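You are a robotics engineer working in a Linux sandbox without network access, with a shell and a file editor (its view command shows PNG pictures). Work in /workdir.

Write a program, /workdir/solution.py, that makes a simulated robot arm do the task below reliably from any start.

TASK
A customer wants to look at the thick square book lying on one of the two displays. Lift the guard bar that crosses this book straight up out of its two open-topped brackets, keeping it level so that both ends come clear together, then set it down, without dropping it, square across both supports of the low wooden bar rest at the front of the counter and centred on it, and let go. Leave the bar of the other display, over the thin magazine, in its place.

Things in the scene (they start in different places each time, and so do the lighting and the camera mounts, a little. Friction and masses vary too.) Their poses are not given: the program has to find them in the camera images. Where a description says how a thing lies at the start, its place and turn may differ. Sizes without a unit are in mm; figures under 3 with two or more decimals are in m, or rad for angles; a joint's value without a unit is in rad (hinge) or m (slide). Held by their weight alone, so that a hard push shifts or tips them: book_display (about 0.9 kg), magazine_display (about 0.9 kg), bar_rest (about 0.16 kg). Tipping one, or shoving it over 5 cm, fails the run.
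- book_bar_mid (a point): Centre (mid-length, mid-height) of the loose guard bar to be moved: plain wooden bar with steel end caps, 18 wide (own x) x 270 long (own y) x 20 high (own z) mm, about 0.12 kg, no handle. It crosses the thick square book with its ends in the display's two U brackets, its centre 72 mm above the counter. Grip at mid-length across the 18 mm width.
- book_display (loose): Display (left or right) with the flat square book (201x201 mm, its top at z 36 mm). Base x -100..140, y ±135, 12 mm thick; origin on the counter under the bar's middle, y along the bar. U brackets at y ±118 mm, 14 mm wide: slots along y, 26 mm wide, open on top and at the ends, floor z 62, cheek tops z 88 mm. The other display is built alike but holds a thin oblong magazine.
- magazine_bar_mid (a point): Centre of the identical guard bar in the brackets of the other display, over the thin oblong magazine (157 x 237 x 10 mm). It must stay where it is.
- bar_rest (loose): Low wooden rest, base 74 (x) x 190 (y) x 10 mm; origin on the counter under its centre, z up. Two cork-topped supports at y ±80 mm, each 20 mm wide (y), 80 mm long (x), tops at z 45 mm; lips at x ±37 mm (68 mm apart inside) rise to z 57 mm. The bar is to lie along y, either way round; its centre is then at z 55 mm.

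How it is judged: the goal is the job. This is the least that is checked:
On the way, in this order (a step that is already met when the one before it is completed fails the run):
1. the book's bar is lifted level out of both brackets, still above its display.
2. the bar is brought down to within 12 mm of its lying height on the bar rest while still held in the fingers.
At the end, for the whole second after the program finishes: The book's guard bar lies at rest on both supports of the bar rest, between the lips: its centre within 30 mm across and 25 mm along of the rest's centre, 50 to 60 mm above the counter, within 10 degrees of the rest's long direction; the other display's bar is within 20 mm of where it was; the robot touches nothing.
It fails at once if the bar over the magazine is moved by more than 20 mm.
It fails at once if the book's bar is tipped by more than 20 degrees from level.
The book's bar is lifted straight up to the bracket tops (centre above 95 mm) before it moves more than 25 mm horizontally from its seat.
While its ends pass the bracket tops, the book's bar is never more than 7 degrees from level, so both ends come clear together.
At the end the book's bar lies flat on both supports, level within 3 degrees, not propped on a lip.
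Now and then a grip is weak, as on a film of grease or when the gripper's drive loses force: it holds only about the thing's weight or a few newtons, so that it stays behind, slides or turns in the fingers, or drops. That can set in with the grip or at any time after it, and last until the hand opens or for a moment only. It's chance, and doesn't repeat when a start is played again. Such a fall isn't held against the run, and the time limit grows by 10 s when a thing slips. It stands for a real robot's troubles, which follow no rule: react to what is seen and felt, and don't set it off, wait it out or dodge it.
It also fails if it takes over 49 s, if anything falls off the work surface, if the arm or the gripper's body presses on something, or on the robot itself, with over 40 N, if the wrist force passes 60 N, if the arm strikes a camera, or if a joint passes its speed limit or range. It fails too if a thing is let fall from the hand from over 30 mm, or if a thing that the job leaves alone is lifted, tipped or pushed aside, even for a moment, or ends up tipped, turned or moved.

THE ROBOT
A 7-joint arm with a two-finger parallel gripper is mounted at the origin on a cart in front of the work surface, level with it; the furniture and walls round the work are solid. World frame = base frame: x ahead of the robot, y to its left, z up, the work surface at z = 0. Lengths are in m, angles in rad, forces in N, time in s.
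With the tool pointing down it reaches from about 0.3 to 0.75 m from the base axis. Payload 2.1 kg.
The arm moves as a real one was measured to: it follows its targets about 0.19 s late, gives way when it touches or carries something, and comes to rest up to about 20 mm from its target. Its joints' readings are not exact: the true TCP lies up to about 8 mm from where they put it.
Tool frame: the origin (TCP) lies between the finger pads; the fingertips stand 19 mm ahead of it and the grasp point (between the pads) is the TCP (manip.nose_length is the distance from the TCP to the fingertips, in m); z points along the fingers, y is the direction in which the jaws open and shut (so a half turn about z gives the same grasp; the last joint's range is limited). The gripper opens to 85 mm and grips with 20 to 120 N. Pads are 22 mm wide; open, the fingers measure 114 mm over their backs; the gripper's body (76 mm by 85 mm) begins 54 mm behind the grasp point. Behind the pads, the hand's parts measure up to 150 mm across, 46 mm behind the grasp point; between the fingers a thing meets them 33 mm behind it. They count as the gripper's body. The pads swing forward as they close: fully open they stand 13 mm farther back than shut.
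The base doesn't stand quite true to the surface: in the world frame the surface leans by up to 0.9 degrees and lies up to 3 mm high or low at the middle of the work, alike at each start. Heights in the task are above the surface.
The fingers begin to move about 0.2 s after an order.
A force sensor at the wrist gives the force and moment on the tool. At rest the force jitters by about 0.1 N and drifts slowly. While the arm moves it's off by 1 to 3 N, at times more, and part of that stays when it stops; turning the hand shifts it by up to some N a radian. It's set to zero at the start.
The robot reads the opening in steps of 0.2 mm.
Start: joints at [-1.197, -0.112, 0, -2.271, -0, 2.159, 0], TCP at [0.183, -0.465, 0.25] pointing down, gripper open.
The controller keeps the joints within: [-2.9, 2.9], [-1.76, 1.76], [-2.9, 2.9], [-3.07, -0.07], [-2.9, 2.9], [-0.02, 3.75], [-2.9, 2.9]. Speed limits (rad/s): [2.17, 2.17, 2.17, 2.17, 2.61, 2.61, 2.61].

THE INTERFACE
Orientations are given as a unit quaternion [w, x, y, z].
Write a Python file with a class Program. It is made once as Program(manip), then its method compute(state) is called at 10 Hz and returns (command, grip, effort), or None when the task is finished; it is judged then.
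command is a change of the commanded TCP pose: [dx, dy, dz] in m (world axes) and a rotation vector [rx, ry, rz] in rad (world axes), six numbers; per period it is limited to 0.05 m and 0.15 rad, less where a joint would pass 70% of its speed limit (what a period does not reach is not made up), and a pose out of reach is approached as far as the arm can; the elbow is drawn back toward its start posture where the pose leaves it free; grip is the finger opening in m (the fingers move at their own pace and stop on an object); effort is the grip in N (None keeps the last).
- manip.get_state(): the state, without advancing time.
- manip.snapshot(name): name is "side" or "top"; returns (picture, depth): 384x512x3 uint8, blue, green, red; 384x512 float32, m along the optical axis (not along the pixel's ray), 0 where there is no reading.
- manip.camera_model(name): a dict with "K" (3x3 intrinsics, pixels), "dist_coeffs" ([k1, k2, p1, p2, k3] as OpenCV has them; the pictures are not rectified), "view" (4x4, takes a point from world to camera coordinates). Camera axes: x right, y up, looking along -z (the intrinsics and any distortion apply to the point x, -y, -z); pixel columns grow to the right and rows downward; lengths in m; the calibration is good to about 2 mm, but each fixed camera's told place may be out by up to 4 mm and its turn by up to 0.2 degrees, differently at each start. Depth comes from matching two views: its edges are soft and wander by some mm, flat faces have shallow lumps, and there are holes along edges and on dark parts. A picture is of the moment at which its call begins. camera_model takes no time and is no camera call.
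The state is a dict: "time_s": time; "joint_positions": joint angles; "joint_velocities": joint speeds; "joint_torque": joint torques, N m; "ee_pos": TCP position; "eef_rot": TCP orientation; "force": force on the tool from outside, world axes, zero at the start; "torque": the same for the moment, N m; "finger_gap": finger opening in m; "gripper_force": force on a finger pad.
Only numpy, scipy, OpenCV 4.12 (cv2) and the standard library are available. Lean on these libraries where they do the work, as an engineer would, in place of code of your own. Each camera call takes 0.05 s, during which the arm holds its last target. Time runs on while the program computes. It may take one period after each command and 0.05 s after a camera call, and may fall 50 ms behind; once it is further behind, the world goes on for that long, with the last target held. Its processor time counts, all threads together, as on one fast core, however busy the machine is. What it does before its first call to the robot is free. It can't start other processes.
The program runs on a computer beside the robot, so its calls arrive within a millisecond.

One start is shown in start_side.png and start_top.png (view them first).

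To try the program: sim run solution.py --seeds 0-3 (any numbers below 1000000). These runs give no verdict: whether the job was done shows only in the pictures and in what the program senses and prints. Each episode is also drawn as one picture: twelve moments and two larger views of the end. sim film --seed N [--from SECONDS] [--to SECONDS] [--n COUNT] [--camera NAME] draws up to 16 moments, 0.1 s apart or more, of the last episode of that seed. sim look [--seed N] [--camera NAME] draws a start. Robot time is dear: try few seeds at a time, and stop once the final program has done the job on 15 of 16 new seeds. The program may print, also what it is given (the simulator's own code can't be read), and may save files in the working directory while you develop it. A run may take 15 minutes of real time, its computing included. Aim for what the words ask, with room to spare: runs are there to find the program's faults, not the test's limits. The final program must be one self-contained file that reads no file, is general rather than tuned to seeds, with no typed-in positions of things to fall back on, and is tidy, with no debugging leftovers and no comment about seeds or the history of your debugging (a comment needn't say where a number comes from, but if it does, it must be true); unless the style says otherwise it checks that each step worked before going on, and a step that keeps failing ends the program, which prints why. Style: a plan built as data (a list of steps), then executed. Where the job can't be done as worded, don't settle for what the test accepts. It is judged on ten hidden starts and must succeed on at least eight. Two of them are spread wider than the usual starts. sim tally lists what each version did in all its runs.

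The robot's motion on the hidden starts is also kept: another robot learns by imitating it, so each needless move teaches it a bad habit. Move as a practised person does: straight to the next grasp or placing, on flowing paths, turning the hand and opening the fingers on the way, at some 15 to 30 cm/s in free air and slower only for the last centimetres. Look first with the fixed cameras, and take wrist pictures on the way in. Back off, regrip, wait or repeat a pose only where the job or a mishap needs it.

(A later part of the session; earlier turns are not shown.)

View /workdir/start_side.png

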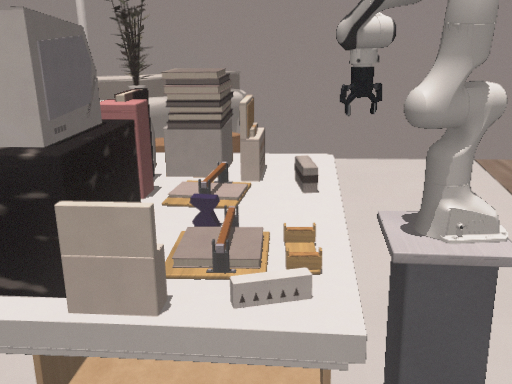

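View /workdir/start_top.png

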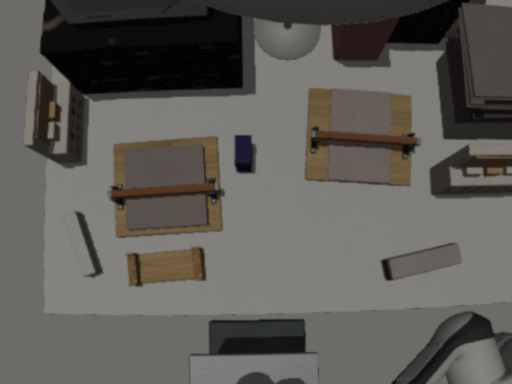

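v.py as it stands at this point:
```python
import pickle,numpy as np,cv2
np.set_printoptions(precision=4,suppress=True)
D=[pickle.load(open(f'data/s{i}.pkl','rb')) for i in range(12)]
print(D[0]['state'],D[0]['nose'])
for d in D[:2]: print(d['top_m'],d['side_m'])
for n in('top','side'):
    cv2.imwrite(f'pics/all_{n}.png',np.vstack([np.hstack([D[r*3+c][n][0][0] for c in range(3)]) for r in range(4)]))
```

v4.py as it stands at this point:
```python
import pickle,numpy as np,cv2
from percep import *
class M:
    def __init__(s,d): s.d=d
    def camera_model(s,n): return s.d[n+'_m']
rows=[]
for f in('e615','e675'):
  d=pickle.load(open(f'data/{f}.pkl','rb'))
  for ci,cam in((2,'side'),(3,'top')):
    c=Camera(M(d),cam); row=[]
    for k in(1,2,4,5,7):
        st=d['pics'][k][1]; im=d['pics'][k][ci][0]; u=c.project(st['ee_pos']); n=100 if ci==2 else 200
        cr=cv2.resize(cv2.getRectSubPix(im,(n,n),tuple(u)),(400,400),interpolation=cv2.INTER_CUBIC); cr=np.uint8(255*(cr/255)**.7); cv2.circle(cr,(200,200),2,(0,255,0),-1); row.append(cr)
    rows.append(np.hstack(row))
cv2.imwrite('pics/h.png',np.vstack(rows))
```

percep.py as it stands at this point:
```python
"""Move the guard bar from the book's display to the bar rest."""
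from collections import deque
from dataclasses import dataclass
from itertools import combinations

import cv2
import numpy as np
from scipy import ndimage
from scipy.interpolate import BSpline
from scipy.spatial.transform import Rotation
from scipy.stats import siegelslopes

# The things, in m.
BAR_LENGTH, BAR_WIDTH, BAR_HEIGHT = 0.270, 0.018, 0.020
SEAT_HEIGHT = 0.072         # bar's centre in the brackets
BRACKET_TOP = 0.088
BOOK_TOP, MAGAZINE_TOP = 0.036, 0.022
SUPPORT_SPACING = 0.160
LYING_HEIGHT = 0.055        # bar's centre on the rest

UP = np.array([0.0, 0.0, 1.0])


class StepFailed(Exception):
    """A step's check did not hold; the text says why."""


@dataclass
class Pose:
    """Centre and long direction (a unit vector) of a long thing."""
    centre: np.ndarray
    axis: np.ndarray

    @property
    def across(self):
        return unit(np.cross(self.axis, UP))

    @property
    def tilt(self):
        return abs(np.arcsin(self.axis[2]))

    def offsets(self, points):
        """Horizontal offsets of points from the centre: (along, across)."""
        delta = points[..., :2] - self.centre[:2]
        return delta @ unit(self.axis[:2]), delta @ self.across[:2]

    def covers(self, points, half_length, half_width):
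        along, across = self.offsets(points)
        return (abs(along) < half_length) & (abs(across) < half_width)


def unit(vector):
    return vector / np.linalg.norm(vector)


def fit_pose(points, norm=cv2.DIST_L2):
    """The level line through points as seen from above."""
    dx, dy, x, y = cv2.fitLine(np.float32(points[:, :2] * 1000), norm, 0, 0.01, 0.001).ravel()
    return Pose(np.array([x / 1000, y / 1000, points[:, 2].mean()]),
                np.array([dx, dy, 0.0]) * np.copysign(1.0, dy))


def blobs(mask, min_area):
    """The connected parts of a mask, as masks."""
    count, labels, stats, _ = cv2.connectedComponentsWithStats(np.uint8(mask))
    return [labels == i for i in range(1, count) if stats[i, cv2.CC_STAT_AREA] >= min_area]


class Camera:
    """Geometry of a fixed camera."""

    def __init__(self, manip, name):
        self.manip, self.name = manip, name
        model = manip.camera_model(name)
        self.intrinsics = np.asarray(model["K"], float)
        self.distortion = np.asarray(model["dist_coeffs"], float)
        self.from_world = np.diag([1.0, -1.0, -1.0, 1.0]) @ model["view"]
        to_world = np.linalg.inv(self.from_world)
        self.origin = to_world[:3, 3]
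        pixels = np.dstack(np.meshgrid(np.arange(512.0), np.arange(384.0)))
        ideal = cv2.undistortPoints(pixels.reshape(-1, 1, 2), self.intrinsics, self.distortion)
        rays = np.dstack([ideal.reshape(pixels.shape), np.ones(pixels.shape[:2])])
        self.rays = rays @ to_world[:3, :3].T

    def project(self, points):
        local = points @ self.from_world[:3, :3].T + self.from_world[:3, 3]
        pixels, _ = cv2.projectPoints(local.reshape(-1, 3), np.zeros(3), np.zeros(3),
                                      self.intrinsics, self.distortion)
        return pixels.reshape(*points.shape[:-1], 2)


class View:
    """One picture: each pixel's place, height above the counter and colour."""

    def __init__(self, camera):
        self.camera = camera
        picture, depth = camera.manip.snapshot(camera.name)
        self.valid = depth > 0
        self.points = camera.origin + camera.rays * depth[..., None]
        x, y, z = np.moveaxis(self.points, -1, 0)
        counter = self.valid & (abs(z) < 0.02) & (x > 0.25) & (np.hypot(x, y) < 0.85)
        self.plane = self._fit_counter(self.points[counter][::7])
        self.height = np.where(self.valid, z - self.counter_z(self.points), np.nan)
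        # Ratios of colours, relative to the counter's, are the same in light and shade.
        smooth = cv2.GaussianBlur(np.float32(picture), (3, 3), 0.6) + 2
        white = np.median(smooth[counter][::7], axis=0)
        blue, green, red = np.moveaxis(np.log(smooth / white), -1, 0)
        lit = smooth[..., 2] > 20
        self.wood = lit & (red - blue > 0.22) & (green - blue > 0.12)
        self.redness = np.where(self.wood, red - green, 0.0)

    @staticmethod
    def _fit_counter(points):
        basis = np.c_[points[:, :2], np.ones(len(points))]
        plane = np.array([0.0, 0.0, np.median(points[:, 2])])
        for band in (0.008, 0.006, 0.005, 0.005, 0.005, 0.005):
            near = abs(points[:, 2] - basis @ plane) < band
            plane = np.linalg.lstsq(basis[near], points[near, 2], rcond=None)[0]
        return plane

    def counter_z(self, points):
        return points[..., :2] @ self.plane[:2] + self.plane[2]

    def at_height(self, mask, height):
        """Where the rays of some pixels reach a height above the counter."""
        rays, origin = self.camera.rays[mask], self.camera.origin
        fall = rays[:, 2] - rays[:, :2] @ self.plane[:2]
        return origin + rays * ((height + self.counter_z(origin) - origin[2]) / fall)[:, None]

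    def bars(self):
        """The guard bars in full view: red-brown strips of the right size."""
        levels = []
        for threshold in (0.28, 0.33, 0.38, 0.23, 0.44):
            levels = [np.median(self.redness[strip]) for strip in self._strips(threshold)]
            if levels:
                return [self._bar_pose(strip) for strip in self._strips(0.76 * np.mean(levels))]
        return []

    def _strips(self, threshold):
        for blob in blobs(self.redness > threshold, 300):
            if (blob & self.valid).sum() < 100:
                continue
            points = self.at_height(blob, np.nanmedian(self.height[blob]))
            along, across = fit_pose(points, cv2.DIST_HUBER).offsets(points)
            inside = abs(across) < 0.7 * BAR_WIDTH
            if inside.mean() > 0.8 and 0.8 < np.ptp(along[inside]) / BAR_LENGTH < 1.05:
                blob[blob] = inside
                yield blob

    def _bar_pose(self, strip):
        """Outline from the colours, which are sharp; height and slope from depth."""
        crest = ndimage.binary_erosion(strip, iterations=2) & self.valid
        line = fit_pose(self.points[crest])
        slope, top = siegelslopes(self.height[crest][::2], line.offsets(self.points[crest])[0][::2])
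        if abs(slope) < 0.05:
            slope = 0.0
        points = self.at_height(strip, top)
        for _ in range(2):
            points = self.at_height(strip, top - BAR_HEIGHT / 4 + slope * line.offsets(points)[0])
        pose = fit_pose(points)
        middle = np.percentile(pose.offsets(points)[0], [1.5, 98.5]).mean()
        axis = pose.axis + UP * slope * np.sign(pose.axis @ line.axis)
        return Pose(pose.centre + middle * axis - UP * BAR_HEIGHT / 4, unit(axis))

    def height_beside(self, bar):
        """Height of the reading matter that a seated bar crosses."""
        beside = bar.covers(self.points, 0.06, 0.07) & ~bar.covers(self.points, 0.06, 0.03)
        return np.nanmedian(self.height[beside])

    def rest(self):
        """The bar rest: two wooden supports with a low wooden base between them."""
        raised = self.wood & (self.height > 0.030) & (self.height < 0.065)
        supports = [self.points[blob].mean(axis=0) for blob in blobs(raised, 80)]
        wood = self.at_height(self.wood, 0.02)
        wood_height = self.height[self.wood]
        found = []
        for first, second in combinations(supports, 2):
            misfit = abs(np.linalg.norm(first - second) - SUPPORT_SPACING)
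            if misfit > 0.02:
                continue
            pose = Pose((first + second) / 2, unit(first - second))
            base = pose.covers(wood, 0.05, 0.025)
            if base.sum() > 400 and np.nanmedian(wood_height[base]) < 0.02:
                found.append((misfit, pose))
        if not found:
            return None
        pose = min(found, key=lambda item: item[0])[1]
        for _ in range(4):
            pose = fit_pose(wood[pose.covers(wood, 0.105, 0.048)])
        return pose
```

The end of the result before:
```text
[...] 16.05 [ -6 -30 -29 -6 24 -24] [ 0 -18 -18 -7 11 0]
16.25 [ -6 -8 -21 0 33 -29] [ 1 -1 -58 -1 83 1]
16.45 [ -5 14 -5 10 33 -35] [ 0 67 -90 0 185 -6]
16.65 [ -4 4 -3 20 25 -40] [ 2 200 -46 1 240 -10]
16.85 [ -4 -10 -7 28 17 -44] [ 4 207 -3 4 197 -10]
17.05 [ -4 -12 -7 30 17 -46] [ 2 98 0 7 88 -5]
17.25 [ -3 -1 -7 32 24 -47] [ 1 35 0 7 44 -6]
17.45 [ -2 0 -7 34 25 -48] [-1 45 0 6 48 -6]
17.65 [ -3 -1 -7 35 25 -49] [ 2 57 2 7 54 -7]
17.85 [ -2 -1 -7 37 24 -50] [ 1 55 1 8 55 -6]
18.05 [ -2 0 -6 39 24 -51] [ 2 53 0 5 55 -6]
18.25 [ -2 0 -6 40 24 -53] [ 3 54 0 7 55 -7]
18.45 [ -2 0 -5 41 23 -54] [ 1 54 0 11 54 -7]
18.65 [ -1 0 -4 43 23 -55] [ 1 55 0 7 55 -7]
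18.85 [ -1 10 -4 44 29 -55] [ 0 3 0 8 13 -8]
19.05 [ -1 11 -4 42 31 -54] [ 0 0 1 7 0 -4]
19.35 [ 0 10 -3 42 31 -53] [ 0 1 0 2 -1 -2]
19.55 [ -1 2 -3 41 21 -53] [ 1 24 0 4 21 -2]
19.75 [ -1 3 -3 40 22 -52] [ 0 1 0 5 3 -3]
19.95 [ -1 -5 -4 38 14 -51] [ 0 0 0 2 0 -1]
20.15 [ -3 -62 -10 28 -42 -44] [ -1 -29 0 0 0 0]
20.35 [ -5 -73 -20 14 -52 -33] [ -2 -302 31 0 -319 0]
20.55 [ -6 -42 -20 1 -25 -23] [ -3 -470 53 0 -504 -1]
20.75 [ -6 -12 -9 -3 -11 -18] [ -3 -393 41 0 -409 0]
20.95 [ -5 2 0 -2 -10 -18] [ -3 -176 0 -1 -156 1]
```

```bash
cd /workdir; cat > t2.py <<'E'
import pickle,time,numpy as np,cv2
from percep import *
np.set_printoptions(precision=3,suppress=True,linewidth=200)
class M:
    def __init__(s,d,p): s.d=d;s.p=p
    def camera_model(s,n): return s.d[n+'_m']
    def snapshot(s,n): return s.p
def rep(v,b,h):
    o=[]
    for th in(.25,.3,.35):
        m=(v.redness>th)&b.covers(v.points,.15,.03)&(abs(v.height-h-.005)<.015); al,ac=b.offsets(v.points[m])
        o.append('%d %s ac%.1f h%.1f'%(m.sum(),np.percentile(al,[5,95]),np.median(ac)*1e3,np.median(v.height[m]-h)*1e3) if m.sum() else '0')
    return ' | '.join(o)
for i in range(12):
    d=pickle.load(open(f'data/s{i}.pkl','rb')); v=View(Camera(M(d,d['top'][0]),'top')); s=View(Camera(M(d,d['side'][0]),'side'))
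    for b in v.bars(): print(i,rep(s,b,.072))
    print('   empty rest',rep(s,v.rest(),.055))
for f in('e615','e675'):
    d=pickle.load(open(f'data/{f}.pkl','rb')); v=View(Camera(M(d,d['pics'][0][3]),'top')); s=View(Camera(M(d,d['pics'][7][2]),'side'))
    print(rep(s,v.rest(),.055),'//',rep(s,Pose(**d['bar']),.072))
E
python3 t2.py
```

```text
0 334 [-0.112  0.112] ac-10.0 h1.5 | 317 [-0.112  0.108] ac-9.7 h1.6 | 246 [-0.114  0.081] ac-8.5 h2.3
0 82 [-0.106  0.095] ac-9.2 h2.7 | 73 [-0.107  0.094] ac-8.6 h3.3 | 58 [-0.094  0.084] ac-8.1 h3.7
   empty rest 0 | 0 | 0
1 75 [-0.073  0.099] ac2.8 h2.7 | 72 [-0.075  0.099] ac2.6 h2.9 | 68 [-0.077  0.099] ac2.3 h2.9
1 279 [-0.116  0.101] ac-1.0 h1.4 | 271 [-0.116  0.093] ac-1.0 h1.4 | 255 [-0.116  0.088] ac-0.5 h1.5
   empty rest 0 | 0 | 0
2 375 [-0.113  0.109] ac-5.7 h4.3 | 327 [-0.11   0.092] ac-5.0 h4.4 | 157 [-0.113  0.085] ac1.5 h5.1
2 139 [-0.131  0.076] ac2.3 h3.0 | 122 [-0.132  0.067] ac2.5 h3.2 | 57 [-0.121  0.054] ac3.7 h5.2
   empty rest 0 | 0 | 0
3 122 [-0.113  0.085] ac-2.8 h2.2 | 108 [-0.106  0.083] ac-2.4 h2.8 | 77 [-0.106  0.077] ac-1.9 h4.0
3 298 [-0.116  0.117] ac-2.5 h2.6 | 276 [-0.111  0.109] ac-2.3 h2.7 | 202 [-0.11   0.108] ac-0.2 h3.1
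   empty rest 8 [0.083 0.094] ac-24.4 h-8.6 | 7 [0.086 0.094] ac-23.4 h-8.6 | 0
4 70 [-0.103  0.099] ac6.6 h2.3 | 66 [-0.101  0.098] ac6.9 h2.4 | 54 [-0.093  0.091] ac7.2 h2.6
4 307 [-0.112  0.119] ac-0.3 h1.7 | 199 [-0.115  0.114] ac2.7 h3.3 | 148 [-0.114  0.112] ac5.0 h3.5
   empty rest 0 | 0 | 0
5 345 [-0.118  0.075] ac-3.2 h5.5 | 338 [-0.118  0.074] ac-3.2 h5.5 | 307 [-0.117  0.069] ac-3.3 h5.8
5 99 [-0.113  0.103] ac-2.0 h0.8 | 88 [-0.116  0.098] ac-1.7 h1.1 | 70 [-0.108  0.093] ac-0.8 h1.8
   empty rest 9 [0.073 0.082] ac-17.1 h-9.5 | 5 [0.081 0.083] ac-17.2 h-9.4 | 0
6 120 [-0.12   0.109] ac-6.4 h2.5 | 109 [-0.119  0.1  ] ac-6.1 h2.5 | 83 [-0.108  0.09 ] ac-5.8 h3.4
6 353 [-0.108  0.114] ac-4.8 h5.5 | 326 [-0.105  0.109] ac-4.8 h5.5 | 260 [-0.101  0.109] ac-4.2 h6.1
   empty rest 3 [-0.065 -0.064] ac14.1 h-10.0 | 0 | 0
7 260 [-0.108  0.109] ac-1.0 h5.0 | 242 [-0.101  0.104] ac-0.8 h5.3 | 221 [-0.101  0.099] ac-0.8 h5.5
7 71 [-0.136  0.109] ac-2.0 h0.1 | 48 [-0.137  0.103] ac1.6 h0.2 | 28 [-0.126  0.103] ac4.6 h0.5
   empty rest 21 [0.081 0.095] ac-19.2 h-9.2 | 0 | 0
8 143 [-0.117  0.081] ac-2.8 h1.2 | 85 [-0.115  0.081] ac1.5 h2.9 | 58 [-0.113  0.074] ac3.8 h3.1
8 230 [-0.114  0.106] ac-3.6 h7.7 | 207 [-0.11   0.106] ac-2.9 h8.1 | 181 [-0.11   0.102] ac-2.5 h8.3
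   empty rest 0 | 0 | 0
9 187 [-0.131  0.108] ac-1.8 h4.1 | 186 [-0.13   0.108] ac-1.7 h4.1 | 155 [-0.107  0.107] ac-1.8 h4.6
9 64 [-0.127  0.087] ac1.5 h5.2 | 59 [-0.126  0.087] ac1.7 h5.4 | 50 [-0.111  0.078] ac1.7 h5.5
   empty rest 0 | 0 | 0
10 61 [-0.134  0.054] ac4.0 h2.8 | 40 [-0.11   0.039] ac2.5 h3.7 | 9 [-0.1   -0.007] ac-0.3 h4.7
10 210 [-0.111  0.109] ac-1.2 h5.3 | 160 [-0.106  0.1  ] ac-0.4 h5.7 | 17 [-0.071 -0.015] ac1.2 h7.1
   empty rest 0 | 0 | 0
11 293 [-0.103  0.099] ac9.7 h6.0 | 156 [-0.104  0.095] ac12.5 h7.5 | 1 [-0.067 -0.067] ac13.9 h9.0
11 25 [-0.134  0.066] ac18.4 h4.5 | 4 [0.007 0.053] ac19.6 h5.0 | 0
   empty rest 0 | 0 | 0
215 [-0.093  0.105] ac-16.2 h0.7 | 203 [-0.092  0.103] ac-16.2 h1.1 | 157 [-0.086  0.101] ac-16.5 h3.6 // 0 | 0 | 0
99 [-0.075  0.092] ac-9.9 h1.5 | 86 [-0.074  0.085] ac-10.3 h2.0 | 76 [-0.075  0.087] ac-10.3 h2.4 // 0 | 0 | 0
```

```bash
cd /workdir; cat > t3.py <<'E'
import pickle,time,numpy as np,cv2
from percep import *
np.set_printoptions(precision=1,suppress=True,linewidth=200)
class M:
    def __init__(s,d,p): s.d=d;s.p=p
    def camera_model(s,n): return s.d[n+'_m']
    def snapshot(s,n): return s.p
rows=[]
for f in('e615','e675'):
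  d=pickle.load(open(f'data/{f}.pkl','rb'));row=[]
  for k in(1,2,4,5,6,7):
    _,st,_,p=d['pics'][k]; c=Camera(M(d,p),'top'); R=Rotation.from_quat(st['eef_rot'],scalar_first=True).as_matrix()
    cap=st['ee_pos']-R[:,2]*.345; u=np.int32(c.project(cap)); P=(c.origin+c.rays*p[1][...,None])[u[1]-6:u[1]+7,u[0]-6:u[0]+7]
    L=np.median(P[...,2])-st['ee_pos'][2]
    g=np.arange(-70,71)*1e-3; G=cap+np.dstack([*np.meshgrid(g,g),np.zeros((141,141))])
    im=cv2.remap(p[0],np.float32(c.project(G)),None,cv2.INTER_LINEAR); row.append(cv2.resize(cv2.convertScaleAbs(im,alpha=2),None,fx=2,fy=2))
    gr=np.log(np.float32(im).mean(2)+5); r=np.hypot(*np.meshgrid(g[25:-25],g[25:-25]))*1e3; o=[]
    for R0 in range(28,40):
        T=np.float32((r-R0)*np.exp(-(r-R0)**2/8)); S=cv2.matchTemplate(gr,T-T.mean(),cv2.TM_CCORR)/T[T>0].sum(); _,m,_,l=cv2.minMaxLoc(S); o.append((round(m,2),R0,l[0]-25,l[1]-25))
    print(f,k,round(L,4),max(o))
  rows.append(np.hstack(row))
cv2.imwrite('pics/h.png',np.vstack(rows))
E
python3 t3.py
```

View /workdir/pics/h.png

```text
e615 1 0.3323 (0.59, 31, -1, -5)
e615 2 0.3314 (0.59, 32, -1, -5)
e615 4 0.3314 (0.63, 32, -1, -5)
e615 5 0.3359 (0.64, 33, 0, 1)
e615 6 0.3346 (0.6, 33, 1, 1)
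e615 7 0.3355 (0.64, 33, 1, 1)
e675 1 0.3322 (0.56, 31, -8, 5)
e675 2 0.3325 (0.59, 31, -9, 6)
e675 4 0.3327 (0.57, 32, -8, 5)
e675 5 0.3348 (0.65, 32, -6, 5)
e675 6 0.3362 (0.63, 32, -5, 5)
e675 7 0.3342 (0.66, 32, -4, 5)
```

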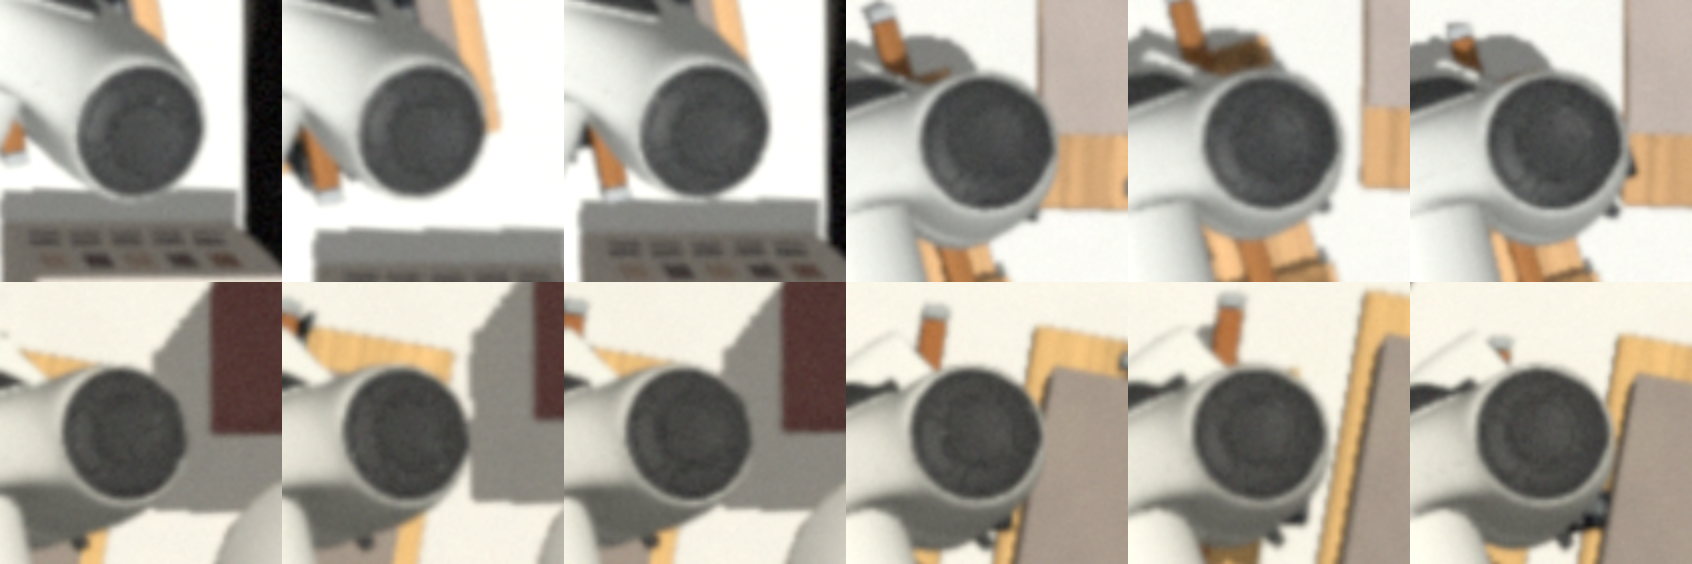

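```bash
cd /workdir; cat > solution.py <<'E'
"""Lift the guard bar off the book's display and lay it on the bar rest.

The top camera finds the bars and the rest, and on the way in also the wrist,
which ties its pictures to the joint readings. The finger gap tells whether the
bar is held, the wrist force when it is down, and the side camera checks the
result. The steps are listed in PLAN, near the end of the file.
"""
from collections import Counter, deque, namedtuple
from dataclasses import dataclass
from itertools import combinations

import cv2
import numpy as np
from scipy import ndimage
from scipy.interpolate import BPoly
from scipy.spatial.transform import Rotation
from scipy.stats import siegelslopes

# The things (m).
BAR_LENGTH, BAR_WIDTH, BAR_HEIGHT = 0.270, 0.018, 0.020
SEAT_HEIGHT = 0.072         # the bar's centre in the brackets
LYING_HEIGHT = 0.055        # the bar's centre on the rest
BRACKET_TOP = 0.088
SUPPORT_SPACING = 0.160
THIN_EDGE_SAG = 0.004       # soft depth edges make a bar read this much too low

# The robot.
PERIOD = 0.1
LINKS = [(0, 0.333, 0), (0, 0, -90), (0, 0.316, 90), (0.0825, 0, 90),
         (-0.0825, 0.384, -90), (0, 0, 90), (0.088, 0, 90)]     # modified DH: a, d, alpha
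JOINT_FRICTION = np.array([3, 8, 3, 7, 12, 20, 20]) / 1000      # rad a moving joint falls short
JOINT_EXTRA_LAG = np.array([0, 0.06, 0, 0.06, 0, 0.06, 0])      # s beyond the common lag
LAST_JOINT_RANGE = 2.75
CAP_HEIGHT, CAP_RADIUS = 0.329, 0.0325      # dark disc on top of the wrist, on the tool's axis

# Motion and touch (m, rad, s, N).
FREE_SPEED, CARRY_SPEED, TOUCH_SPEED = 0.28, 0.22, 0.022
TURN_SPEED = 0.9
ACCELERATION = 0.5
OPENING = 0.050
GRIP_FORCE = 60.0
GRIP_ABOVE_CENTRE = 0.002
CLEARANCE = 0.040           # under the carried bar
TOUCH_FORCE, BUMP_FORCE = 2.0, 12.0
MAX_FAILURES = 3            # of any one step

UP = np.array([0.0, 0.0, 1.0])


class StepFailed(Exception):
    """A step's check did not hold; the text says why."""


# ---------------------------------------------------------------- geometry

def unit(vector):
    return vector / np.linalg.norm(vector)


def bearing(point):
    return np.arctan2(point[1], point[0])


@dataclass
class Pose:
    """Centre and long direction (a unit vector) of a long thing."""
    centre: np.ndarray
    axis: np.ndarray

    def offsets(self, points):
        """Horizontal offsets of points from the centre: (along, across)."""
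        x, y = unit(self.axis[:2])
        delta = points[..., :2] - self.centre[:2]
        return delta @ [x, y], delta @ [y, -x]

    def covers(self, points, half_length, half_width):
        along, across = self.offsets(points)
        return (abs(along) < half_length) & (abs(across) < half_width)


def fit_pose(points, norm=cv2.DIST_L2):
    """The level line through points as seen from above."""
    dx, dy, x, y = cv2.fitLine(np.float32(points[:, :2] * 1000), norm, 0, 0.01, 0.001).ravel()
    return Pose(np.array([x / 1000, y / 1000, points[:, 2].mean()]), np.array([dx, dy, 0.0]))


def hand_rotation(turn):
    """Orientation of the hand for turn = (yaw, pitch); at no pitch it points down."""
    return Rotation.from_euler("ZYX", [*turn, np.pi])


def hand_turns(axis, place):
    """The turns within the last joint's range that set the jaws across an axis."""
    yaw, pitch = bearing(axis), -np.arcsin(axis[2])
    turns = [np.array([yaw + n * np.pi, pitch * (-1.0) ** n]) for n in range(-2, 3)]
    return [turn for turn in turns if abs(bearing(place) - turn[0]) < LAST_JOINT_RANGE]


def rounded_path(corners):
    """Points 1 mm apart on a polyline with rounded corners, and their path lengths."""
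    def cut(leg):
        share = 0.45 if np.linalg.norm(leg) < 0.2 else 0.09 / np.linalg.norm(leg)
        return share * leg

    pieces = [corners[0]]
    for before, corner, after in zip(corners, corners[1:], corners[2:]):
        control = np.array([corner + cut(before - corner), corner, corner + cut(after - corner)])
        pieces.append(BPoly(control[:, None], [0, 1])(np.linspace(0, 1, 200)))
    points = np.vstack(pieces + [corners[-1]])
    run = np.r_[0, np.cumsum(np.linalg.norm(np.diff(points, axis=0), axis=1) + 1e-9)]
    even = np.linspace(0, run[-1], max(int(run[-1] / 0.001), 5))
    return np.column_stack([np.interp(even, run, column) for column in points.T]), even


def trajectory(start, corners, turn, speed, lead_in=0.0, lead_out=0.0, end_speed=None):
    """Hand poses (x, y, z, yaw, pitch), one per period, from start by way of corners.

    The hand turns on the way, but not within lead_in of the start or lead_out of
    the end. With an end_speed it eases down to that over the last centimetres.
    """
    points, run = rounded_path([start[:3], *corners])
    length, spacing = run[-1], run[1]
    first, last = min(lead_in, 0.4 * length), max(length - lead_out, 0.6 * length)
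    share = np.clip((run - first) / (last - first), 0, 1)
    turns = start[3:] + np.outer(share ** 2 * (3 - 2 * share), turn - start[3:])

    bend = np.linalg.norm(np.gradient(np.gradient(points, run, axis=0), run, axis=0), axis=1)
    twist = np.linalg.norm(np.gradient(turns, run, axis=0), axis=1)
    limit = np.minimum(np.sqrt(ACCELERATION / (bend + 1e-9)), TURN_SPEED / (twist + 1e-9))
    limit = np.minimum(limit, speed)
    if end_speed:
        limit = np.minimum(limit, np.maximum(end_speed, 3.0 * (length - run)))
    limit[0], limit[-1] = 0.0, end_speed or 0.0
    speeds = np.sqrt(np.min(limit ** 2 + 2 * ACCELERATION * abs(run - run[:, None]), axis=1))

    times = np.r_[0, np.cumsum(2 * spacing / (speeds[:-1] + speeds[1:]))]
    ticks = np.linspace(0, times[-1], int(np.ceil(times[-1] / PERIOD)) + 1)[1:]
    return deque(np.column_stack([np.interp(ticks, times, c) for c in np.c_[points, turns].T]))


# -------------------------------------------------------------- perception

def blobs(mask, min_area):
    """The connected parts of a mask, as masks."""
    count, labels, stats, _ = cv2.connectedComponentsWithStats(np.uint8(mask))
    return [labels == i for i in range(1, count) if stats[i, cv2.CC_STAT_AREA] >= min_area]


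class Camera:
    """A fixed camera and its geometry."""

    def __init__(self, manip, name):
        self.manip, self.name = manip, name
        model = manip.camera_model(name)
        self.intrinsics = np.asarray(model["K"], float)
        self.distortion = np.asarray(model["dist_coeffs"], float)
        self.from_world = np.diag([1.0, -1.0, -1.0, 1.0]) @ model["view"]
        to_world = np.linalg.inv(self.from_world)
        self.origin = to_world[:3, 3]
        pixels = np.dstack(np.meshgrid(np.arange(512.0), np.arange(384.0)))
        ideal = cv2.undistortPoints(pixels.reshape(-1, 1, 2), self.intrinsics, self.distortion)
        rays = np.dstack([ideal.reshape(pixels.shape), np.ones(pixels.shape[:2])])
        self.rays = rays @ to_world[:3, :3].T

    def snapshot(self):
        return self.manip.snapshot(self.name)

    def project(self, points):
        local = points @ self.from_world[:3, :3].T + self.from_world[:3, 3]
        pixels, _ = cv2.projectPoints(local.reshape(-1, 3), np.zeros(3), np.zeros(3),
                                      self.intrinsics, self.distortion)
        return pixels.reshape(*points.shape[:-1], 2)

    def cap_offset(self, expected):
        """How far from its expected place the wrist's cap is seen; None if not clearly."""
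        margin = 20
        x, y = np.meshgrid(*[np.arange(-60, 61) / 1000] * 2)
        pixels = self.project(expected + np.dstack([x, y, np.zeros_like(x)]))
        patch = cv2.remap(self.snapshot()[0], np.float32(pixels), None, cv2.INTER_LINEAR)
        outside = (np.hypot(x, y)[margin:-margin, margin:-margin] - CAP_RADIUS) / 0.002
        rim = np.float32(outside * np.exp(-outside ** 2 / 2))
        rim = (rim - rim.mean()) / rim[rim > 0].sum()
        contrast = cv2.matchTemplate(np.log(np.float32(patch).mean(axis=2) + 5), rim, cv2.TM_CCORR)
        _, best, _, place = cv2.minMaxLoc(contrast)
        offset = np.array(place) - margin
        if best < 0.3 or abs(offset).max() == margin:
            return None
        return np.r_[offset / 1000, 0.0]


class View:
    """One picture: each pixel's place, height above the counter and colour."""

    def __init__(self, camera):
        self.camera = camera
        picture, depth = camera.snapshot()
        self.valid = depth > 0
        self.points = camera.origin + camera.rays * depth[..., None]
        x, y, z = np.moveaxis(self.points, -1, 0)
        counter = self.valid & (abs(z) < 0.02) & (x > 0.25) & (np.hypot(x, y) < 0.85)
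        self.plane = self._fit_counter(self.points[counter][::7])
        self.height = np.where(self.valid, z - self.counter_z(self.points), np.nan)
        # Ratios of colours, relative to the counter's, are alike in light and shade.
        smooth = cv2.GaussianBlur(np.float32(picture), (3, 3), 0.6) + 2
        white = np.median(smooth[counter][::7], axis=0)
        blue, green, red = np.moveaxis(np.log(smooth / white), -1, 0)
        self.wood = (smooth[..., 2] > 20) & (red - blue > 0.22) & (green - blue > 0.12)
        self.redness = np.where(self.wood, red - green, 0.0)

    @staticmethod
    def _fit_counter(points):
        basis = np.c_[points[:, :2], np.ones(len(points))]
        plane = np.array([0.0, 0.0, np.median(points[:, 2])])
        for band in (0.008, 0.006, 0.005, 0.005, 0.005, 0.005):
            near = abs(points[:, 2] - basis @ plane) < band
            plane = np.linalg.lstsq(basis[near], points[near, 2], rcond=None)[0]
        return plane

    def counter_z(self, points):
        return points[..., :2] @ self.plane[:2] + self.plane[2]

    def lying_at(self, pose, height):
        """The pose set parallel to the counter at a height above it."""
        return Pose(np.r_[pose.centre[:2], self.counter_z(pose.centre) + height],
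                    unit(np.r_[pose.axis[:2], pose.axis[:2] @ self.plane[:2]]))

    def at_height(self, mask, height):
        """Where the rays of some pixels reach a height above the counter."""
        rays, origin = self.camera.rays[mask], self.camera.origin
        fall = rays[:, 2] - rays[:, :2] @ self.plane[:2]
        return origin + rays * ((height + self.counter_z(origin) - origin[2]) / fall)[:, None]

    def bars(self):
        """The guard bars in full view: strips of their size, redder than the other wood."""
        for threshold in (0.28, 0.33, 0.38, 0.23, 0.44):
            strips = self._strips(threshold)
            if strips:
                level = np.mean([np.median(self.redness[strip]) for strip in strips])
                strips = max(self._strips(0.76 * level), strips, key=len)
                return [self._bar_pose(strip) for strip in strips]
        return []

    def _strips(self, threshold):
        strips = []
        for blob in blobs(self.redness > threshold, 300):
            if (blob & self.valid).sum() < 100:
                continue
            points = self.at_height(blob, np.nanmedian(self.height[blob]))
            along, across = fit_pose(points, cv2.DIST_HUBER).offsets(points)
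            inside = abs(across) < 0.7 * BAR_WIDTH
            if inside.mean() > 0.8 and 0.8 < np.ptp(along[inside]) / BAR_LENGTH < 1.05:
                blob[blob] = inside
                strips.append(blob)
        return strips

    def _bar_pose(self, strip):
        """Outline from the colours, which are sharp; height and slope from depth."""
        inset = ndimage.distance_transform_cdt(strip, "taxicab")
        crest = self.valid & (inset >= np.percentile(inset[strip & self.valid], 70))
        line = fit_pose(self.points[crest])
        slope, top = siegelslopes(self.height[crest], line.offsets(self.points[crest])[0])
        top += THIN_EDGE_SAG
        if abs(slope) < 0.04:
            slope = 0.0
        points = self.at_height(strip, top)
        for _ in range(2):
            points = self.at_height(strip, top - BAR_HEIGHT / 4 + slope * line.offsets(points)[0])
        pose = fit_pose(points)
        middle = np.percentile(pose.offsets(points)[0], [1.5, 98.5]).mean()
        axis = pose.axis + UP * slope * np.sign(pose.axis @ line.axis)
        return Pose(pose.centre + middle * axis - UP * BAR_HEIGHT / 4, unit(axis))

    def shows_bar(self, pose, height):
        """Whether a level bar is seen about a pose: its middle and toward both ends."""
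        near = pose.covers(self.points, 0.15, 0.028) & (abs(self.height - height - 0.004) < 0.012)
        along, _ = pose.offsets(self.points[near & (self.redness > 0.22)])
        return np.histogram(along, [-0.15, -0.045, 0.045, 0.15])[0].min() >= 5

    def height_beside(self, bar):
        """Height of the reading matter that a seated bar crosses."""
        beside = bar.covers(self.points, 0.06, 0.07) & ~bar.covers(self.points, 0.06, 0.03)
        return np.nanmedian(self.height[beside])

    def rest(self):
        """The bar rest, two wooden supports with a low wooden base between them, or None."""
        raised = self.wood & (self.height > 0.030) & (self.height < 0.065)
        supports = [self.points[blob].mean(axis=0) for blob in blobs(raised, 80)]
        low_wood = self.points[self.wood & (self.height < 0.02)]
        found = []
        for first, second in combinations(supports, 2):
            misfit = abs(np.linalg.norm(first - second) - SUPPORT_SPACING)
            pose = Pose((first + second) / 2, unit(first - second))
            if misfit < 0.02 and pose.covers(low_wood, 0.05, 0.025).sum() > 550:
                found.append((misfit, pose))
        return self.fit_rest(min(found, key=lambda item: item[0])[1]) if found else None

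    def fit_rest(self, pose):
        """Fit a rough pose of the rest to its outline; gives the pose for the bar on it."""
        wood = self.at_height(self.wood, 0.02)
        for _ in range(5):
            pose = fit_pose(wood[pose.covers(wood, 0.105, 0.048)])
        return self.lying_at(pose, LYING_HEIGHT)

    def grip_point(self, bar, nose_length):
        """The TCP's place on a fallen bar: nearest its middle with room for the fingers."""
        points = self.points[self.valid & bar.covers(self.points, 0.08, OPENING / 2 + 0.017)]
        along, across = bar.offsets(points)
        options = []
        for shift in np.linspace(-0.045, 0.045, 19):
            point = bar.centre + shift * bar.axis
            floor = self.counter_z(point)
            for side in (-1, 1):
                under = points[(abs(along - shift) < 0.017) & (side * across > BAR_WIDTH), 2]
                if len(under):
                    floor = max(floor, np.percentile(under, 85))
            rise = max(GRIP_ABOVE_CENTRE, floor + 0.002 + nose_length - point[2])
            options.append((abs(shift) + 10 * max(0.0, rise - 0.016), point + rise * UP))
        return min(options, key=lambda option: option[0])[1]


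# ----------------------------------------------------------------- the arm

def jacobian(joints, tcp):
    rotation, origin, columns = np.eye(3), np.zeros(3), []
    for (a, d, alpha), angle in zip(LINKS, joints):
        origin = origin + a * rotation[:, 0]
        rotation = rotation @ Rotation.from_euler("XZ", [np.radians(alpha), angle]).as_matrix()
        origin = origin + d * rotation[:, 2]
        columns.append(np.r_[np.cross(rotation[:, 2], tcp - origin), rotation[:, 2]])
    return np.column_stack(columns)


class Arm:
    """Makes the hand follow `target` (x, y, z, yaw, pitch), given as the top camera sees it."""

    LAG_WEIGHTS = np.array([0.05, 0.25, 0.4, 0.25, 0.05])   # of the last targets, oldest first
    TRIM_GAIN = 0.2
    TRIM_LIMIT = np.array([0.025] * 3 + [0.06] * 3)
    SENSOR_BEHIND_TCP = 0.26

    def __init__(self, state):
        self.forces = deque(maxlen=10)
        self.seen_offset = np.zeros(3)      # the hand as seen, less the hand as read
        self.offset = np.zeros(3)           # follows seen_offset without a jump
        self.sense(state)
        self.target = np.r_[self.position, self.rotation.as_euler("ZYX")[0], 0.0]
        self.opening = state["finger_gap"]
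        self.in_contact = False             # then the hand is left to give way
        self.history = deque([self.target.copy()] * 5, maxlen=5)
        self.sent_position, self.sent_rotation = self.position, self.rotation
        self.trim = np.zeros(6)
        self.joint_directions = np.zeros(7)

    def sense(self, state):
        self.state = state
        self.position = state["ee_pos"] + self.offset
        self.rotation = Rotation.from_quat(state["eef_rot"], scalar_first=True)
        self.jacobian = jacobian(state["joint_positions"], state["ee_pos"])
        self.velocity = self.jacobian[:3] @ state["joint_velocities"]
        self.force = np.array(state["force"])
        self.forces.append(self.force)
        self.gap = state["finger_gap"]

    @property
    def holds_bar(self):
        return self.opening < BAR_WIDTH and 0.7 * BAR_WIDTH < self.gap < 1.6 * BAR_WIDTH

    @property
    def usual_force(self):
        """The wrist force of the last second, which includes the sensor's drift."""
        return np.median(self.forces, axis=0)

    @property
    def pitch_moment(self):
        """Moment about the TCP that would raise the hand's pitch."""
        _, jaw_axis, tool_axis = self.rotation.as_matrix().T
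        moment = self.state["torque"] - np.cross(self.SENSOR_BEHIND_TCP * tool_axis, self.force)
        return -moment @ jaw_axis

    def stop(self):
        """Take the target back to where the hand is."""
        self.target = np.r_[self.position, self.target[3:]]
        self.history.extend([self.target - np.r_[self.offset, 0, 0]] * 5)

    def command(self):
        """This period's pose change: the target, friction allowance and a learnt trim."""
        def difference(pose, position, rotation):
            return np.r_[pose[:3] - position, (hand_rotation(pose[3:]) * rotation.inv()).as_rotvec()]

        if not self.in_contact:
            error = difference(self.LAG_WEIGHTS @ self.history, self.state["ee_pos"], self.rotation)
            self.trim = np.clip(self.trim + self.TRIM_GAIN * error, -self.TRIM_LIMIT, self.TRIM_LIMIT)
        self.offset += np.clip(self.seen_offset - self.offset, -0.002, 0.002)
        goal, last = self.target - np.r_[self.offset, 0, 0], self.history[-1]
        self.history.append(goal)

        twist = difference(goal, last[:3], hand_rotation(last[3:])) / PERIOD
        rates = np.linalg.pinv(self.jacobian) @ twist
        self.joint_directions += ((np.sign(rates) - self.joint_directions)
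                                  * np.minimum(1.0, abs(rates) / 0.06))
        lead = self.trim + self.jacobian @ (JOINT_FRICTION * self.joint_directions
                                            + JOINT_EXTRA_LAG * rates)
        position = goal[:3] + lead[:3]
        rotation = Rotation.from_rotvec(lead[3:]) * hand_rotation(goal[3:])
        change = np.r_[position - self.sent_position, (rotation * self.sent_rotation.inv()).as_rotvec()]
        change /= max(1.0, np.linalg.norm(change[:3]) / 0.045, np.linalg.norm(change[3:]) / 0.14)
        self.sent_position = self.sent_position + change[:3]
        self.sent_rotation = Rotation.from_rotvec(change[3:]) * self.sent_rotation
        return change


# --------------------------------------------------------------- the steps

class Job:
    """The steps. Those that move the arm are generators that yield once per period."""

    def __init__(self, arm, top, side, nose_length):
        self.arm, self.top, self.side, self.nose_length = arm, top, side, nose_length
        self.seat = self.bar = self.other_bar = self.rest = None    # poses
        self.obstacles = None       # points that stand above the book
        self.grip = self.place = None   # the TCP's places on the bar and over the rest
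        self.path = deque()
        self.set_down = False       # the bar was let go only once it was on the rest
        self.done = False

    def follow(self, until=lambda: False):
        """Follow the path to its end or until a condition holds, minding bumps and the grip."""
        arm = self.arm
        carrying = arm.holds_bar
        while self.path and not until():
            if carrying and not arm.holds_bar:
                raise StepFailed("the bar slipped out of the fingers")
            if np.linalg.norm(arm.force - arm.usual_force) > BUMP_FORCE and not arm.in_contact:
                arm.stop()
                raise StepFailed("the hand ran into something")
            arm.target = self.path.popleft()
            yield

    def leave_contact(self):
        """Follow the first periods of a path, while a contact unloads."""
        remaining = len(self.path) - 3
        self.arm.in_contact = True
        yield from self.follow(until=lambda: len(self.path) <= remaining)
        self.arm.in_contact = False

    def open_fingers(self):
        self.arm.opening = OPENING
        for _ in range(15):
            if self.arm.gap > 0.7 * OPENING:
                return
            yield
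        raise StepFailed("the fingers do not open")

    def survey(self):
        view = View(self.top)
        bars, self.rest = view.bars(), view.rest()
        if len(bars) != 2:
            raise StepFailed(f"{len(bars)} guard bars are seen, not 2")
        if self.rest is None:
            raise StepFailed("the bar rest is not seen")
        heights = [view.height_beside(bar) for bar in bars]
        if np.ptp(heights) < 0.004:
            raise StepFailed("the book cannot be told from the magazine")
        self.seat = self.bar = view.lying_at(bars[np.argmax(heights)], SEAT_HEIGHT)
        self.other_bar = bars[np.argmin(heights)]
        self.grip = self.bar.centre + GRIP_ABOVE_CENTRE * UP
        self.obstacles = view.points[(view.height > 0.06) & (view.height < 0.22)]

    def reach(self):
        arm = self.arm

        def turning(turn):
            onward = min(abs(end[0] - turn[0]) for end in hand_turns(self.rest.axis, self.rest.centre))
            return abs(turn[0] - arm.target[3]) + 2 * onward

        turn = min(hand_turns(self.bar.axis, self.grip), key=turning)
        above = np.r_[self.grip[:2], self.seat.centre[2] + 0.11]
        arm.opening, arm.in_contact = OPENING, False
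        self.path = trajectory(arm.target, [above, self.grip], turn, FREE_SPEED,
                               lead_out=0.09, end_speed=0.03)
        yield from self.follow(until=lambda: np.linalg.norm((arm.target[:3] - above)[:2]) < 0.03)
        for _ in range(3):
            offset = self.top.cap_offset(arm.state["ee_pos"] - arm.rotation.apply(CAP_HEIGHT * UP))
            if offset is not None:
                arm.seen_offset = offset
                break

        def touching():
            return arm.position[2] < self.grip[2] + 0.012 and arm.force[2] > arm.usual_force[2] + 5

        yield from self.follow(until=touching)
        for _ in range(15):
            if touching():
                arm.stop()
                arm.target[2] += 0.004
                return
            miss = arm.position - self.grip
            if np.linalg.norm(miss[:2]) < 0.002 and abs(miss[2]) < 0.005:
                return
            yield
        if np.linalg.norm(miss) > 0.008:
            raise StepFailed("the hand does not get to the bar")

    def grasp(self):
        """Close gently, so that the bar centres itself without a knock."""
        arm = self.arm
        self.set_down = False
        for _ in range(16):
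            arm.opening = max(0.0, arm.opening - 0.007)
            arm.in_contact = arm.gap < 2 * BAR_WIDTH
            last_gap = arm.gap
            yield
            if arm.holds_bar and abs(arm.gap - last_gap) < 0.0005:
                arm.opening = 0.0
                self.grip = arm.position
                return
        raise StepFailed("the fingers did not close on the bar")

    def lift(self):
        """Plan one flowing path to the rest, and follow its straight rise."""
        arm = self.arm
        yaw = arm.target[3]
        turn = min(hand_turns(self.rest.axis, self.rest.centre), key=lambda t: abs(t[0] - yaw))
        if self.place is None:
            # The jaws centre the bar across; along it and in height it stays as gripped.
            hold = arm.rotation.inv().apply(self.grip - self.bar.centre) * [1, 0, 1]
            self.place = self.rest.centre + hand_rotation(turn).apply(hold)
        start = arm.target[:3]
        level = self.highest_on_the_way(yaw, turn[0]) + CLEARANCE + BAR_HEIGHT / 2
        level = max(level + self.place[2] - self.rest.centre[2], start[2] + 0.04)
        corners = [np.r_[start[:2], level], np.r_[self.place[:2], level], self.place + 0.003 * UP]
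        self.path = trajectory(arm.target, corners, turn, CARRY_SPEED, lead_in=level - start[2],
                               lead_out=level - self.place[2], end_speed=TOUCH_SPEED)
        clear = (start[2] + level) / 2
        yield from self.leave_contact()
        yield from self.follow(until=lambda: arm.position[2] > clear)
        if not arm.holds_bar:
            raise StepFailed("the bar stayed behind")

    def highest_on_the_way(self, first_yaw, last_yaw):
        """z of the highest thing that the bar passes over, at least the brackets'."""
        passed = np.zeros(len(self.obstacles), bool)
        for centre, yaw in zip(np.linspace(self.arm.position, self.rest.centre, 12),
                               np.linspace(first_yaw, last_yaw, 12)):
            pose = Pose(centre, np.array([np.cos(yaw), np.sin(yaw), 0.0]))
            passed |= pose.covers(self.obstacles, BAR_LENGTH / 2 + 0.02, 0.03)
        bracket = self.seat.centre[2] - SEAT_HEIGHT + BRACKET_TOP
        strays = 30
        return np.sort(self.obstacles[passed, 2])[:-strays].max(initial=bracket)

    def carry(self):
        arm = self.arm

        def landed():
            over_rest = np.linalg.norm((arm.position - self.place)[:2]) < 0.012
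            return over_rest and arm.force[2] > arm.usual_force[2] + 5

        yield from self.follow(until=landed)
        if self.path:
            arm.stop()

    def lower(self):
        """Go down until the supports bear the bar."""
        arm = self.arm
        free_force, free_moment = arm.usual_force[2], arm.usual_moment
        bearing_periods = 0
        for _ in range(50):
            if not arm.holds_bar:
                raise StepFailed("the bar slipped out of the fingers")
            above = arm.position[2] - self.place[2]
            arm.in_contact = arm.force[2] - free_force > TOUCH_FORCE and arm.velocity[2] > -0.015
            bearing_periods = bearing_periods + 1 if arm.in_contact else 0
            if bearing_periods == 2:
                if above > 0.004:
                    yield from self.tip_onto_both_supports(free_force, free_moment)
                return
            if above < -0.010:      # the bar is down and slides up in a weak grip
                arm.stop()
                return
            if not arm.in_contact:
                arm.target[2] -= TOUCH_SPEED * PERIOD
            yield
        raise StepFailed("the bar does not come down on the rest")

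    def tip_onto_both_supports(self, free_force, free_moment):
        """A bar that turned in the fingers lands on one support: pivot it about that one."""
        arm = self.arm
        lever = SUPPORT_SPACING / 2
        way = np.sign(arm.pitch_moment - free_moment)
        for _ in range(40):
            load = arm.force[2] - free_force
            if not arm.holds_bar:
                raise StepFailed("the bar slipped out of the fingers")
            if arm.position[2] < self.place[2] + 0.002:
                return
            if load > TOUCH_FORCE:
                if way * (arm.pitch_moment - free_moment) < 0.4 * lever * load:
                    return
                arm.target[4] += way * TOUCH_SPEED * PERIOD / lever
            if load < 3 * TOUCH_FORCE:
                arm.target[2] -= TOUCH_SPEED * PERIOD
            yield
        raise StepFailed("the bar does not settle on both supports")

    def release(self):
        arm = self.arm
        arm.in_contact = self.set_down = True
        yield from self.open_fingers()
        self.path = trajectory(arm.target, [arm.position + 0.08 * UP], arm.target[3:], FREE_SPEED)
        yield from self.leave_contact()
        yield from self.follow()

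    def inspect(self):
        if not View(self.side).shows_bar(self.rest, LYING_HEIGHT):
            raise StepFailed("the side camera does not show the bar on the rest")
        self.done = True

    def find_bar(self):
        """After a mishap: see where the bar is, moving out of the top camera's way if need be."""
        arm = self.arm
        arm.in_contact, self.place = True, None
        yield from self.open_fingers()
        if self.bar is self.seat and View(self.side).shows_bar(self.seat, SEAT_HEIGHT):
            self.grip = self.seat.centre + GRIP_ABOVE_CENTRE * UP
            return
        start = arm.target[:3]
        aside = np.copysign(0.95, start[1])
        lookout = np.array([0.38 * np.cos(aside), 0.38 * np.sin(aside), 0.22])
        yaw = np.clip(arm.target[3], aside - LAST_JOINT_RANGE, aside + LAST_JOINT_RANGE)
        corners = [lookout] if start[2] > 0.135 else [np.r_[start[:2], 0.18], lookout]
        self.path = trajectory(arm.target, corners, np.array([yaw, 0.0]), FREE_SPEED)
        yield from self.leave_contact()
        yield from self.follow()

        view = View(self.top)
        bars = [bar for bar in view.bars() if not self.other_bar.covers(bar.centre, 0.03, 0.015)]
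        if len(bars) != 1:
            raise StepFailed("the book's bar is not seen")
        self.bar, self.rest = bars[0], view.rest() or view.fit_rest(self.rest)
        self.grip = view.grip_point(self.bar, self.nose_length)
        self.done = (self.set_down and np.linalg.norm(self.bar.centre - self.rest.centre) < 0.014
                     and abs(self.bar.axis @ self.rest.axis) > np.cos(np.radians(4)))


# ---------------------------------------------------------------- the plan

Step = namedtuple("Step", "name action")

PICK = [Step("reach for the bar", Job.reach),
        Step("grasp the bar", Job.grasp)]
PLACE = [Step("lift the bar", Job.lift),
         Step("carry it to the rest", Job.carry),
         Step("lower it onto the supports", Job.lower),
         Step("let go", Job.release),
         Step("check the result", Job.inspect)]
PLAN = [Step("survey the counter", Job.survey), *PICK, *PLACE]
RECOVERY = [Step("find the bar again", Job.find_bar), *PICK, *PLACE]


def execute(job):
    """Run the plan, one period per yield; after a failed step go on from what is in hand."""
    steps, failures = deque(PLAN), Counter()
    while not job.done:
        step = steps.popleft()
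        try:
            yield from step.action(job) or ()
        except StepFailed as reason:
            failures[step] += 1
            if failures[step] == MAX_FAILURES:
                print(f"Giving up: could not {step.name}: {reason}.")
                return
            print(f"Could not {step.name}: {reason}. Trying again.")
            steps = deque(PLAN if job.bar is None else PLACE if job.arm.holds_bar else RECOVERY)
    print("The bar lies on the rest.")


class Program:
    def __init__(self, manip):
        self.cameras = Camera(manip, "top"), Camera(manip, "side")
        self.nose_length = manip.nose_length
        self.arm = self.job = self.periods = None

    def compute(self, state):
        if self.arm is None:
            self.arm = Arm(state)
            self.job = Job(self.arm, *self.cameras, self.nose_length)
            self.periods = execute(self.job)
        self.arm.sense(state)
        try:
            next(self.periods)
        except StopIteration:
            return None
        return self.arm.command(), self.arm.opening, GRIP_FORCE
E
python3 - <<'E'
s=open('solution.py').read()
s=s.replace("        self.forces = deque(maxlen=10)\n","        self.forces, self.moments = deque(maxlen=10), deque(maxlen=10)\n")
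s=s.replace("        self.forces.append(self.force)\n","        self.forces.append(self.force)\n        self.moments.append(self.pitch_moment)\n")
s=s.replace("    @property\n    def pitch_moment","    @property\n    def usual_moment(self):\n        return np.median(self.moments)\n\n    @property\n    def pitch_moment")
open('solution.py','w').write(s)
E
cat > tail.py <<'E'

# ---- development harness: logs, optional fault, and an afterwards-measurement from above
import pickle
_P=Program; TAG=['']
def _wrap(st):
    def f(job):
        TAG[0]=st.action.__name__; return st.action(job)
    return Step(st.name,f)
_w={}
for _L in(PICK,PLACE,PLAN,RECOVERY): _L[:]=[_w.setdefault(s.name,_wrap(s)) for s in _L]
class Program(_P):
    def __init__(s,m):
        super().__init__(m); s.log=[]; s.after=None; s.m=m; s.pics=[]; s.mem={}
        for c in s.cameras:
            def snap(c=c):
                p=m.snapshot(c.name); s.pics.append((TAG[0],c.name,s.arm.state,p)); return p
            c.snapshot=snap
    def measure(s):
        j=s.job;a=s.arm; print('t_end %.1f'%a.state['time_s'],'cap',a.seen_offset*1e3,'seat',j.seat.centre.round(3))
        aside=np.copysign(1.0,a.target[1]); j.path=trajectory(a.target,[np.array([.38*np.cos(aside),.38*np.sin(aside),.24])],np.array([-1.2,0]),.3)
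        while j.path: a.target=j.path.popleft(); yield
        v=View(j.top); r=v.fit_rest(j.rest)
        for b in v.bars():
            ref,n=(j.other_bar,'other') if np.linalg.norm(b.centre-j.other_bar.centre)<.05 else (r,'PLACED')
            print(n,'along/across',(np.array(ref.offsets(b.centre))*1e3).round(1),'dz %.1f yaw %.1f'%((b.centre[2]-ref.centre[2])*1e3,np.degrees(np.arcsin(np.cross(b.axis,ref.axis)[2]))),end='; ')
        v0=[p for p in s.pics if p[1]=='top'][0][3][0]; v1=s.pics[-1][3][0]; u=tuple(j.top.project(j.seat.centre-UP*.05+[.02,0,0]))
        g=lambda im:cv2.getRectSubPix(np.log((np.float32(im[...,2])+3)/(np.float32(im[...,0])+3)),(130,130),u)
        mask=np.uint8(cv2.dilate(np.uint8(cv2.getRectSubPix(np.float32(j.seat.covers(v.at_height(np.ones((384,512),bool),.075).reshape(384,512,3),.16,.03)|j.rest.covers(v.points,.16,.05)),(130,130),u)>0),None)==0)
        try: W=cv2.findTransformECC(g(v0),g(v1),np.eye(2,3,dtype=np.float32),cv2.MOTION_TRANSLATION,(3,50,1e-4),mask,3)[1][:,2]*2.5
        except cv2.error: W=np.zeros(2)*np.nan
        print('rest moved',((r.centre-j.rest.centre)[:2]*1e3).round(1),'display moved',W.round(1))
    def compute(s,st):
        if s.after is None:
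            out=super().compute(st); a=s.arm
            if out is not None:
                ex=a.LAG_WEIGHTS@np.array([a.history[0]]+list(a.history)[:-1])
                s.log.append((TAG[0],st,ex[:3],(hand_rotation(ex[3:])*a.rotation.inv()).as_rotvec(),a.trim.copy(),a.opening))
                return fault(s,out)
            s.after=s.measure()
        s.arm.sense(st)
        try: next(s.after)
        except StopIteration:
            f='/workdir/data/r%d_%d.pkl'%tuple(s.job.seat.centre[:2]*1e3); print(f)
            pickle.dump(dict(log=s.log,pics=s.pics,top_m=s.m.camera_model('top'),side_m=s.m.camera_model('side')),open(f,'wb')); return None
        return s.arm.command(),s.arm.opening,GRIP_FORCE
def fault(s,out): return out
E
cat solution.py tail.py > dev.py; sim run dev.py --seeds 10-11
```

```text
seed 10: ran (7.5 s, 0.05 s of it while the program computed)
  peaks (forces smoothed over 0.04 s; joint_speed as a share of its limit): {'wrist_N': 10.99, 'joint_speed': 0.39}
  printed:
    Could not reach for the bar: the hand ran into something. Trying again.
    Could not reach for the bar: the hand ran into something. Trying again.
    Giving up: could not reach for the bar: the hand ran into something.
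    t_end 4.0 cap [0. 3. 0.] seat [0.572 0.225 0.072]
    other along/across [-0.2  0.1] dz 0.6 yaw -0.0; PLACED along/across [437.4  34.5] dz 21.3 yaw -1.4; rest moved [0. 0.] display moved [-0. -0.]
    /workdir/data/r572_225.pkl
seed 11: ran (18.66 s, 0.06 s of it while the program computed)
  peaks (forces smoothed over 0.04 s; joint_speed as a share of its limit): {'wrist_N': 9.21, 'joint_speed': 0.4}
  printed:
    Could not carry it to the rest: the bar slipped out of the fingers. Trying again.
    The bar lies on the rest.
    t_end 15.4 cap [-5. -2.  0.] seat [0.602 0.234 0.069]
    other along/across [0.2 0.4] dz -1.2 yaw 0.0; PLACED along/across [-3.   2.7] dz -2.4 yaw 0.3; rest moved [ 0.8 -0. ] display moved [-0.5  1.4]
    /workdir/data/r602_233.pkl
seed 10 drawn, picture: /workdir/pics/film_16_10.png
seed 11 drawn, picture: /workdir/pics/film_16_11.png
2 run
```

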